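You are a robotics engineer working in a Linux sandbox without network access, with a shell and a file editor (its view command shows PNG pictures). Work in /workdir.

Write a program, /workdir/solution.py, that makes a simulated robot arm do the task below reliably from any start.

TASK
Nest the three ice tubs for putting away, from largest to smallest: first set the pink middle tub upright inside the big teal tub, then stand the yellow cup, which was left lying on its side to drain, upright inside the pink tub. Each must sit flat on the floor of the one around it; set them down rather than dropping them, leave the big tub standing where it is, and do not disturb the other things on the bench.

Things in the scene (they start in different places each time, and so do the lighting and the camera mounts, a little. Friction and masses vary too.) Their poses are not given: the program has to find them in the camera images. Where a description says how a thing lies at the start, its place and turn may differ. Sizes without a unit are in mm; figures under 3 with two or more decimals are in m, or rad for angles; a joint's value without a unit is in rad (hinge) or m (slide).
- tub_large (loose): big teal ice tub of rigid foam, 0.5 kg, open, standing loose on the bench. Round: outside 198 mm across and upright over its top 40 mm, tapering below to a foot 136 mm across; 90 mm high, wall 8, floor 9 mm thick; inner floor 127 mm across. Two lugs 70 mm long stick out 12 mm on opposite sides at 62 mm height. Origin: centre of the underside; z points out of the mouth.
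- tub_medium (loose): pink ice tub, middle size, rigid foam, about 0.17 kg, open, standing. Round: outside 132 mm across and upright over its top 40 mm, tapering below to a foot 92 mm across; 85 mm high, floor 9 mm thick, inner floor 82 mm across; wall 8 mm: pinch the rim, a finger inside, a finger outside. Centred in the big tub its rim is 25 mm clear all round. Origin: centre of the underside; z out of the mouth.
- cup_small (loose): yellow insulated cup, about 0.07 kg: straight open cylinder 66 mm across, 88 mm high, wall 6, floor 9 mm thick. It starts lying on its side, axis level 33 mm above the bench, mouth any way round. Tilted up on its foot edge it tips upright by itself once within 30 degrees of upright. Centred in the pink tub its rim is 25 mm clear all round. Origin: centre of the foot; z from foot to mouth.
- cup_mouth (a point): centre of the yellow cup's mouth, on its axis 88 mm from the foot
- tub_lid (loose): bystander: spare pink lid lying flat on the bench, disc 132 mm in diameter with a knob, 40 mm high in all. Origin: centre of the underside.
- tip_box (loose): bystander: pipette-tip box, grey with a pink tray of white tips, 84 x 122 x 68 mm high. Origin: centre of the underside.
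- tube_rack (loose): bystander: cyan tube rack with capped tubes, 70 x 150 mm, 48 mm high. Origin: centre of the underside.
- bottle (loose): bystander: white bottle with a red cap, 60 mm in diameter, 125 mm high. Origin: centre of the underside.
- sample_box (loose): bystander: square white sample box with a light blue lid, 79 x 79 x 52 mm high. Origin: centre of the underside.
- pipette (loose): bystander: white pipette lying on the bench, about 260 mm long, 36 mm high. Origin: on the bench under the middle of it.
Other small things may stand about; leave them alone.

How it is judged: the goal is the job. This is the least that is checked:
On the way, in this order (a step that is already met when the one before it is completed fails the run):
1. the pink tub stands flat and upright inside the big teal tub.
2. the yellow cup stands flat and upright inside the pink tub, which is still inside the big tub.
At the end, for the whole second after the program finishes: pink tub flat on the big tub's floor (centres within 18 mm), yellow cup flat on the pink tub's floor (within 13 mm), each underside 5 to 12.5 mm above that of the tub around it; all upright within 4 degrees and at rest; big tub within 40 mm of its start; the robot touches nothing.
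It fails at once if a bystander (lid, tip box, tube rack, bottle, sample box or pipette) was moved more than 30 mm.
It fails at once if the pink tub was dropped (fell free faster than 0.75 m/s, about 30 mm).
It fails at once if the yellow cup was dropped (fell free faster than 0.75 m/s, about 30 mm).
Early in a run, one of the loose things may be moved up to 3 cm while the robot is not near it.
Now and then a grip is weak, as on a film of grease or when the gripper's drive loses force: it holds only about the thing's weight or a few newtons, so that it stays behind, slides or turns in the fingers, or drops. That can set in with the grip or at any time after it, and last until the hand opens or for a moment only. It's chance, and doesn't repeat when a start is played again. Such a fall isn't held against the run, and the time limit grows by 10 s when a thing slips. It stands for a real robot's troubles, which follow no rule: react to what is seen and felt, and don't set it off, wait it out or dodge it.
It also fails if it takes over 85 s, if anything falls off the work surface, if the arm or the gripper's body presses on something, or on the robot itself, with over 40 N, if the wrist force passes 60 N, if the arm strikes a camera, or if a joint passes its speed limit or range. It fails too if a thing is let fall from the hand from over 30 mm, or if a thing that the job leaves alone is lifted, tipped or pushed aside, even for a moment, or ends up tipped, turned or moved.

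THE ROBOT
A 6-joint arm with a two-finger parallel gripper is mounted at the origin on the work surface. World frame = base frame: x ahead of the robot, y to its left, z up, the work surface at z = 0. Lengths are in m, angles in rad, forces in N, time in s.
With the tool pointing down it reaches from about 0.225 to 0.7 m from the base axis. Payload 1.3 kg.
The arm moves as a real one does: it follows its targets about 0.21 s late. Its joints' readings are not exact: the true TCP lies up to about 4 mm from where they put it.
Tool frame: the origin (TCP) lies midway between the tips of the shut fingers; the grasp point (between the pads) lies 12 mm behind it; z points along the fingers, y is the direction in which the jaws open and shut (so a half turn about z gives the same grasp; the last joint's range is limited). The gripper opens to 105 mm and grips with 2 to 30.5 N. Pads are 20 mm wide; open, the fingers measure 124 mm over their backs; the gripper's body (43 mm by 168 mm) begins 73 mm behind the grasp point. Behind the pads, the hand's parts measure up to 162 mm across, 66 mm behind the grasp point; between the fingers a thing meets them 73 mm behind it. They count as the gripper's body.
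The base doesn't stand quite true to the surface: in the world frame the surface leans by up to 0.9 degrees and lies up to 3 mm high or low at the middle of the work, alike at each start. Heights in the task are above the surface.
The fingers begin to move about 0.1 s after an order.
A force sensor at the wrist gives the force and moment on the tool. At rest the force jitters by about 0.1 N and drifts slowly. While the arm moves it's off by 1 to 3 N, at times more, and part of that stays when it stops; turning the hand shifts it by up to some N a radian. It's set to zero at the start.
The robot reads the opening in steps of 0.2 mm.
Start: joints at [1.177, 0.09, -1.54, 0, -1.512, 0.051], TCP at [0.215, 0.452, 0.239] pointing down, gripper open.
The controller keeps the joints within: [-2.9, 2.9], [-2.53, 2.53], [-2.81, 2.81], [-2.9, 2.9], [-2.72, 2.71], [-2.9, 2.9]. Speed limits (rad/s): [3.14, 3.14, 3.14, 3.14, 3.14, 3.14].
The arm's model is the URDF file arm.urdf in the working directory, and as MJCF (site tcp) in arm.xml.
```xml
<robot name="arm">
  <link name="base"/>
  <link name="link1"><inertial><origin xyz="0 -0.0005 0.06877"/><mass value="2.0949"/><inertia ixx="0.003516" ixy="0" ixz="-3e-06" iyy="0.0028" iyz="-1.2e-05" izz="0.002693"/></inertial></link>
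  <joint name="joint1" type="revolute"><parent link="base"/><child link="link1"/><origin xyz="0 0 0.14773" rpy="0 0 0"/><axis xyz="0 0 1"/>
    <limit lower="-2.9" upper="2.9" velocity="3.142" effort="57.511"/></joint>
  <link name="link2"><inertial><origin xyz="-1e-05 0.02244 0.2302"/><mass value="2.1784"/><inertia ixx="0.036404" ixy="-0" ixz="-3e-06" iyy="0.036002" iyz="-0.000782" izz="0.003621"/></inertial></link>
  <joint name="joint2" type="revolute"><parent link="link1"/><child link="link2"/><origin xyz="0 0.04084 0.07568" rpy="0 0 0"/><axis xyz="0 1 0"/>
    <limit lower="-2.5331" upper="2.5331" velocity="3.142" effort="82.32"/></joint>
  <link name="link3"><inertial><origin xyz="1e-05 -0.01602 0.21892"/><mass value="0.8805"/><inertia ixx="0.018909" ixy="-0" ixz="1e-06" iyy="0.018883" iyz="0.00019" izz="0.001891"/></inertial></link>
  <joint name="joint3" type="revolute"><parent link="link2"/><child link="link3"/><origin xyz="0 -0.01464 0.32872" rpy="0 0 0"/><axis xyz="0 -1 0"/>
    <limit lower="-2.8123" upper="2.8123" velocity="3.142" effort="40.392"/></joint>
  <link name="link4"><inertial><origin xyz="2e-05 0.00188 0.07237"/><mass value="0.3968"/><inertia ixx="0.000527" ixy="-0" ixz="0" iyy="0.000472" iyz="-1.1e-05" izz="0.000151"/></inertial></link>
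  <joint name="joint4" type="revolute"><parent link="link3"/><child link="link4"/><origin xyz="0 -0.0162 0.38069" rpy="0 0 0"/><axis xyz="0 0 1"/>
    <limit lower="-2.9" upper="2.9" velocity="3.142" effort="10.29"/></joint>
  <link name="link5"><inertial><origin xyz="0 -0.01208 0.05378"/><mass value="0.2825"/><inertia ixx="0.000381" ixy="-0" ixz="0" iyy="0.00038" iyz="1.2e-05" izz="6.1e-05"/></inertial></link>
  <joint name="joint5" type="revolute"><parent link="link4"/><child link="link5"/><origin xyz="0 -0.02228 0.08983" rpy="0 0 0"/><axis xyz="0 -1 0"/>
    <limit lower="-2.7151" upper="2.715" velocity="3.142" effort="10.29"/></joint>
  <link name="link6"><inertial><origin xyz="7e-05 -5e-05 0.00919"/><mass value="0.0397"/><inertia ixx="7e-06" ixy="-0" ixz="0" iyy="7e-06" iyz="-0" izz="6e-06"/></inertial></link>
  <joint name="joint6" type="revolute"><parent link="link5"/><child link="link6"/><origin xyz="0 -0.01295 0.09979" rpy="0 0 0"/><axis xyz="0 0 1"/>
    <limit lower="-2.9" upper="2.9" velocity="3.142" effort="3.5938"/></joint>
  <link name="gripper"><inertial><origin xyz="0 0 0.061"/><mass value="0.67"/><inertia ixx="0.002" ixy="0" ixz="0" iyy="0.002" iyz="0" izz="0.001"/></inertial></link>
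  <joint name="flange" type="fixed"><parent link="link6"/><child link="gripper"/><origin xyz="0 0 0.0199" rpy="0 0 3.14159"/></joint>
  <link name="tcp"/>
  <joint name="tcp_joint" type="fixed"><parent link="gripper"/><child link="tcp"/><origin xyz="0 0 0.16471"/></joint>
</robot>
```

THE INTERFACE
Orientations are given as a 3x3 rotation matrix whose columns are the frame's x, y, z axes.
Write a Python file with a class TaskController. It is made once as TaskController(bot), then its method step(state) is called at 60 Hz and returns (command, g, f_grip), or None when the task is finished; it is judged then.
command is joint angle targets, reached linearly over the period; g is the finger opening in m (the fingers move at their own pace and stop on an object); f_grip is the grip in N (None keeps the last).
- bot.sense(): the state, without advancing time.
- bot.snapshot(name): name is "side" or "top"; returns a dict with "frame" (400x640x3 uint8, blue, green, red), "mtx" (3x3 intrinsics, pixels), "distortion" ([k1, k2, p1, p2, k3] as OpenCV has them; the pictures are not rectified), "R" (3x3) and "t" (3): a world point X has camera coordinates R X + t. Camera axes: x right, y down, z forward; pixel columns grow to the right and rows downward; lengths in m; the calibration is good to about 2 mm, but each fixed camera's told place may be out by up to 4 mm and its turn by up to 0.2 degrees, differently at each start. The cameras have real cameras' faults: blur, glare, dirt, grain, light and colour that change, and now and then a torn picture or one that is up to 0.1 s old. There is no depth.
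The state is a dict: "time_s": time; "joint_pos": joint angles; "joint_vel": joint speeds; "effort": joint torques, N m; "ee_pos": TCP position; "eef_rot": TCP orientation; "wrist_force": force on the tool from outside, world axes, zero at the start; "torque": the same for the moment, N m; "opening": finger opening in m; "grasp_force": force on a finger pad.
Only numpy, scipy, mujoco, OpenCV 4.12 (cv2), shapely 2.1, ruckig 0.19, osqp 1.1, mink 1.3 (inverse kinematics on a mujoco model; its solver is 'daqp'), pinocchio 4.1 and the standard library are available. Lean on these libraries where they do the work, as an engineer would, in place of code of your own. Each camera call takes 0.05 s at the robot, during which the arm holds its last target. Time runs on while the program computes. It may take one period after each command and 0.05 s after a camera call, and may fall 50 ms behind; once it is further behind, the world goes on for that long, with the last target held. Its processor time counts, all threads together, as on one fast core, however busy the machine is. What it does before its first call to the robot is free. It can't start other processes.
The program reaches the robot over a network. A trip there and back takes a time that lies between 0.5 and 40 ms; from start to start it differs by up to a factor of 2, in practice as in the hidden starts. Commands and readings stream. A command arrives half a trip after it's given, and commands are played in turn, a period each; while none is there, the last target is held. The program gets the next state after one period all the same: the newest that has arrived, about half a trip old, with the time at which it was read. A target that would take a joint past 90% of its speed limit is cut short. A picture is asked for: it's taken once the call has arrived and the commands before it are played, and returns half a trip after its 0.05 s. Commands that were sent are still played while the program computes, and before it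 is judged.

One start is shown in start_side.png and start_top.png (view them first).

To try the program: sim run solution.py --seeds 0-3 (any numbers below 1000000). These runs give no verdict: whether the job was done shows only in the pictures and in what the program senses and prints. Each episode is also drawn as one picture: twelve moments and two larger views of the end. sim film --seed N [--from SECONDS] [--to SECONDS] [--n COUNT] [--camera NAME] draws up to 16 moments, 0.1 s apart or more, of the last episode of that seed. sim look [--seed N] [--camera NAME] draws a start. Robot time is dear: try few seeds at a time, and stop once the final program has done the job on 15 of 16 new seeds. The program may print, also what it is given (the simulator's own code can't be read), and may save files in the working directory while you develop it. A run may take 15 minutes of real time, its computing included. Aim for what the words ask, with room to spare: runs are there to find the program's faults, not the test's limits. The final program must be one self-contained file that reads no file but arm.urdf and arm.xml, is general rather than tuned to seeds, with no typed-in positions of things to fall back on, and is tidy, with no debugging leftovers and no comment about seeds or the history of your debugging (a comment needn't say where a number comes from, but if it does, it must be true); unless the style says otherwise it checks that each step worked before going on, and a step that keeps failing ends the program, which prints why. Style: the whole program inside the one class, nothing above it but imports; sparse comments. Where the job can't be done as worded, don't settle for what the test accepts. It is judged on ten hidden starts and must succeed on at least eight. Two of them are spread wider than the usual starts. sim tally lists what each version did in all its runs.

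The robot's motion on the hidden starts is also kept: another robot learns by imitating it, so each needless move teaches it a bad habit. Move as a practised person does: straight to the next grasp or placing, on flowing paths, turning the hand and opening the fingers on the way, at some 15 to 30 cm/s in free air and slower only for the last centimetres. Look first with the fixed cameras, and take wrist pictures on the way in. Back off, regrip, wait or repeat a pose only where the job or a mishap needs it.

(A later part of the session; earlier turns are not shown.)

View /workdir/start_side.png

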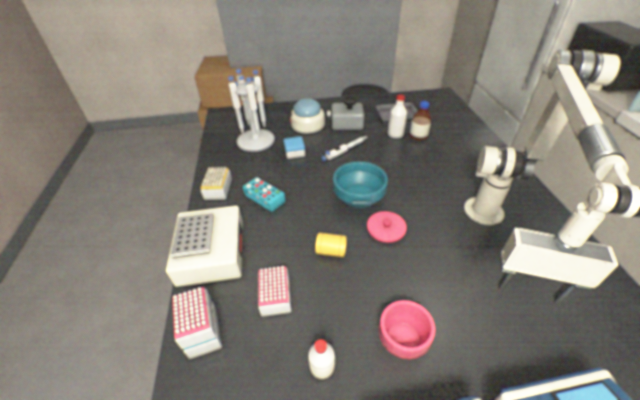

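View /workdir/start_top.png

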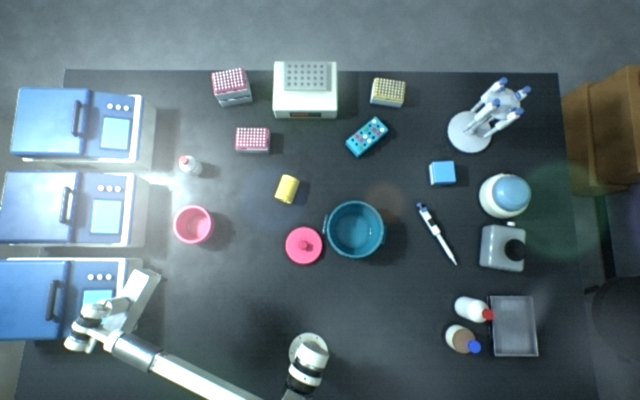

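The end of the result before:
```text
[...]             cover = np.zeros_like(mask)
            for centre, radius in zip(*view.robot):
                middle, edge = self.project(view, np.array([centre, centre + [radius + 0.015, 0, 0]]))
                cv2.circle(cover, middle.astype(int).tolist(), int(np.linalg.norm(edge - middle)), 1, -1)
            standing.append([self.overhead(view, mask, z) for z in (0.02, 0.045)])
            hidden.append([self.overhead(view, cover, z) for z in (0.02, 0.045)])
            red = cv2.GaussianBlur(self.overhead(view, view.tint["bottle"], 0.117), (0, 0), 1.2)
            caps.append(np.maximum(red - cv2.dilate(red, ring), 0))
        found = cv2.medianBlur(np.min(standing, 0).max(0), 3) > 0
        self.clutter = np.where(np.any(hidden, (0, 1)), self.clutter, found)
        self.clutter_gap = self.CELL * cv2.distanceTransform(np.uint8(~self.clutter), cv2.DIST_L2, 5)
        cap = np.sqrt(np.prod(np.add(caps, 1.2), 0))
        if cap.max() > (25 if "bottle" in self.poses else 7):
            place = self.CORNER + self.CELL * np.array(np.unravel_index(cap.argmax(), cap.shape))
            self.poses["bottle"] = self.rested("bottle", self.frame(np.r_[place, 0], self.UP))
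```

```bash
cd /workdir; sim film --seed 2008 --from 3.2 --to 9 --n 12; sim film --seed 2015 --from 4 --to 9 --n 12; sim tally | tail -15; grep -n "^import\|^from\|^class\|^def\|open(\|imwrite\|seed" solution.py
```

```text
picture: /workdir/pics/part_1_2008.png
picture: /workdir/pics/part_2_2015.png
version 1, dev/probe.py: 2 runs, on seeds 0-1; peak wrist force 0 N, highest fall 0 mm, largest shift of a thing to be left alone 0 mm
version 2, dev/probe.py: 38 runs, on seeds 2-39; peak wrist force 0 N, highest fall 0 mm, largest shift of a thing to be left alone 0 mm
version 3, dev/logged.py: 2 runs, on seeds 2-3; peak wrist force 6 N, highest fall 0 mm, largest shift of a thing to be left alone 0 mm
version 4, dev/logged.py: 4 runs, on seeds 5,7-8,24; peak wrist force 8 N, highest fall 1 mm, largest shift of a thing to be left alone 15 mm
version 5, dev/logged.py: 5 runs, on seeds 7-9,11,18; peak wrist force 9 N, highest fall 5 mm, largest shift of a thing to be left alone 0 mm
version 6, dev/logged.py: 4 runs, on seeds 4,10,13,25; peak wrist force 7 N, highest fall 48 mm, largest shift of a thing to be left alone 3 mm
version 7, dev/logged.py: 6 runs, on seeds 10,16,20,25,29,33; peak wrist force 8 N, highest fall 79 mm, largest shift of a thing to be left alone 8 mm
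version 8, dev/logged.py: 6 runs, on seeds 100-105; peak wrist force 8 N, highest fall 0 mm, largest shift of a thing to be left alone 0 mm
version 9, dev/logged.py: 7 runs, on seeds 0,14,25,34-36,38; peak wrist force 8 N, highest fall 69 mm, largest shift of a thing to be left alone 3 mm
version 10, dev/logged.py: 1 runs, on seeds 30; peak wrist force 18 N, highest fall 0 mm, largest shift of a thing to be left alone 0 mm
version 11, solution.py as it stands: 16 runs, on seeds 2000-2015; peak wrist force 9 N, highest fall 2 mm, largest shift of a thing to be left alone 0 mm
1:from itertools import product
2:from types import SimpleNamespace as Record
4:import cv2
5:import mujoco
6:import numpy as np
7:import ruckig
8:from scipy.interpolate import BSpline, make_interp_spline
9:from scipy.ndimage import distance_transform_edt
10:from scipy.optimize import least_squares
11:from scipy.spatial.transform import Rotation
14:class TaskController:
```

View /workdir/pics/part_1_2008.png

View /workdir/pics/part_2_2015.png

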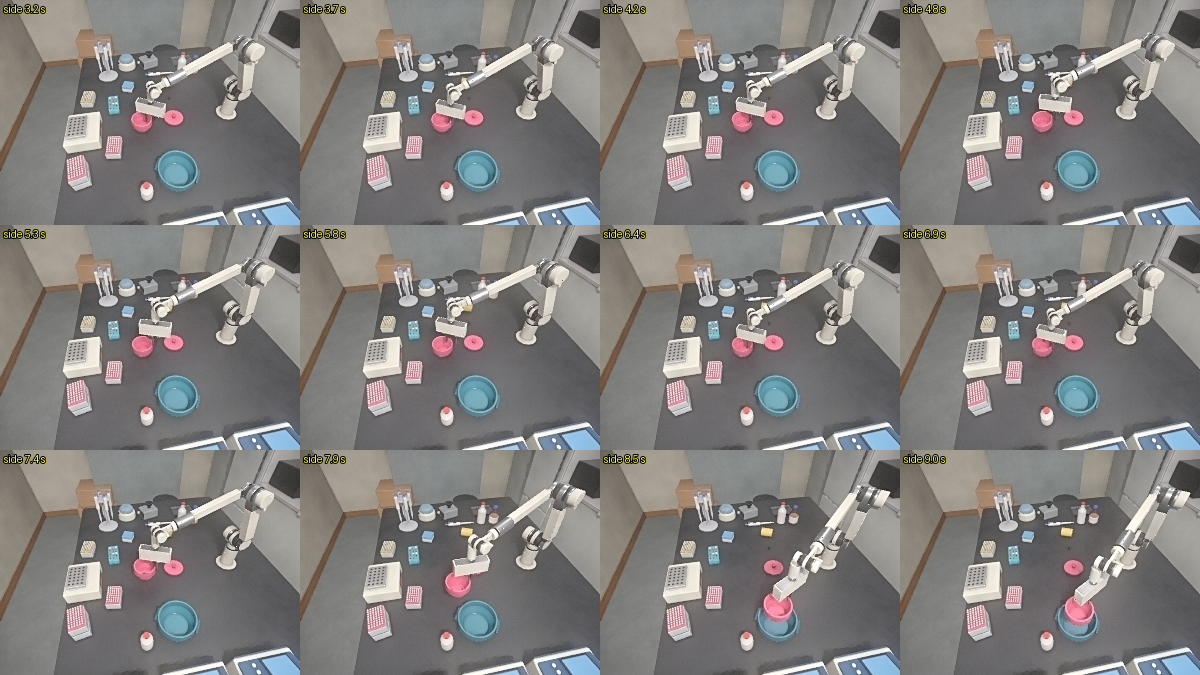

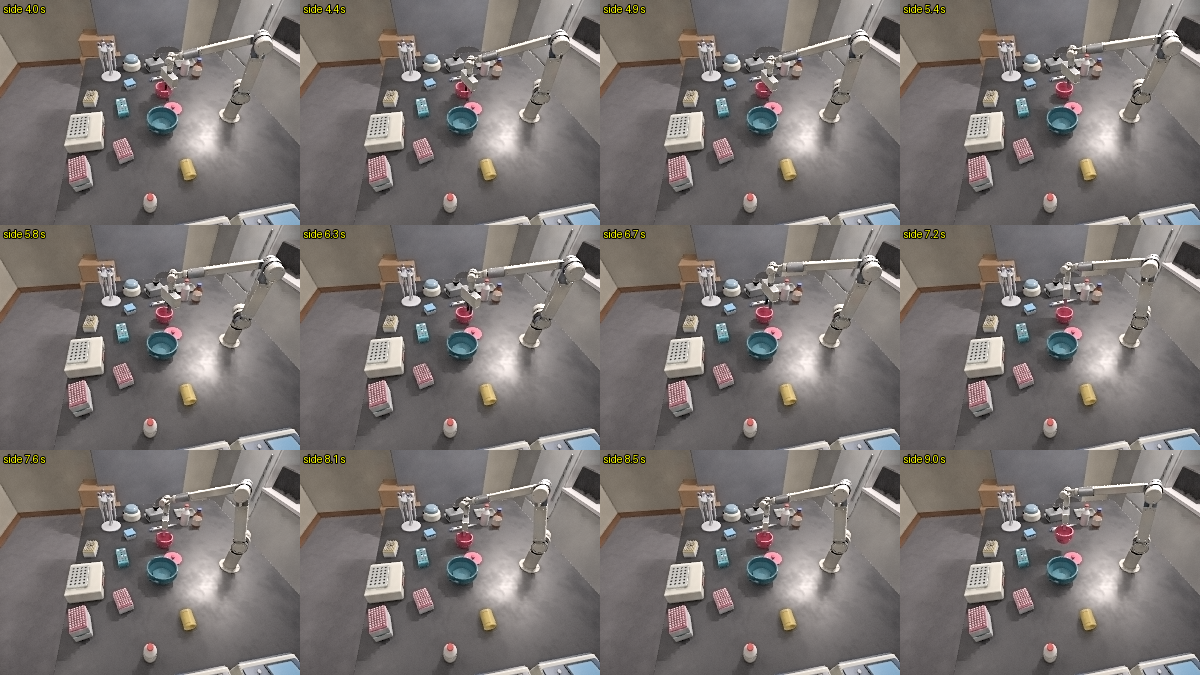

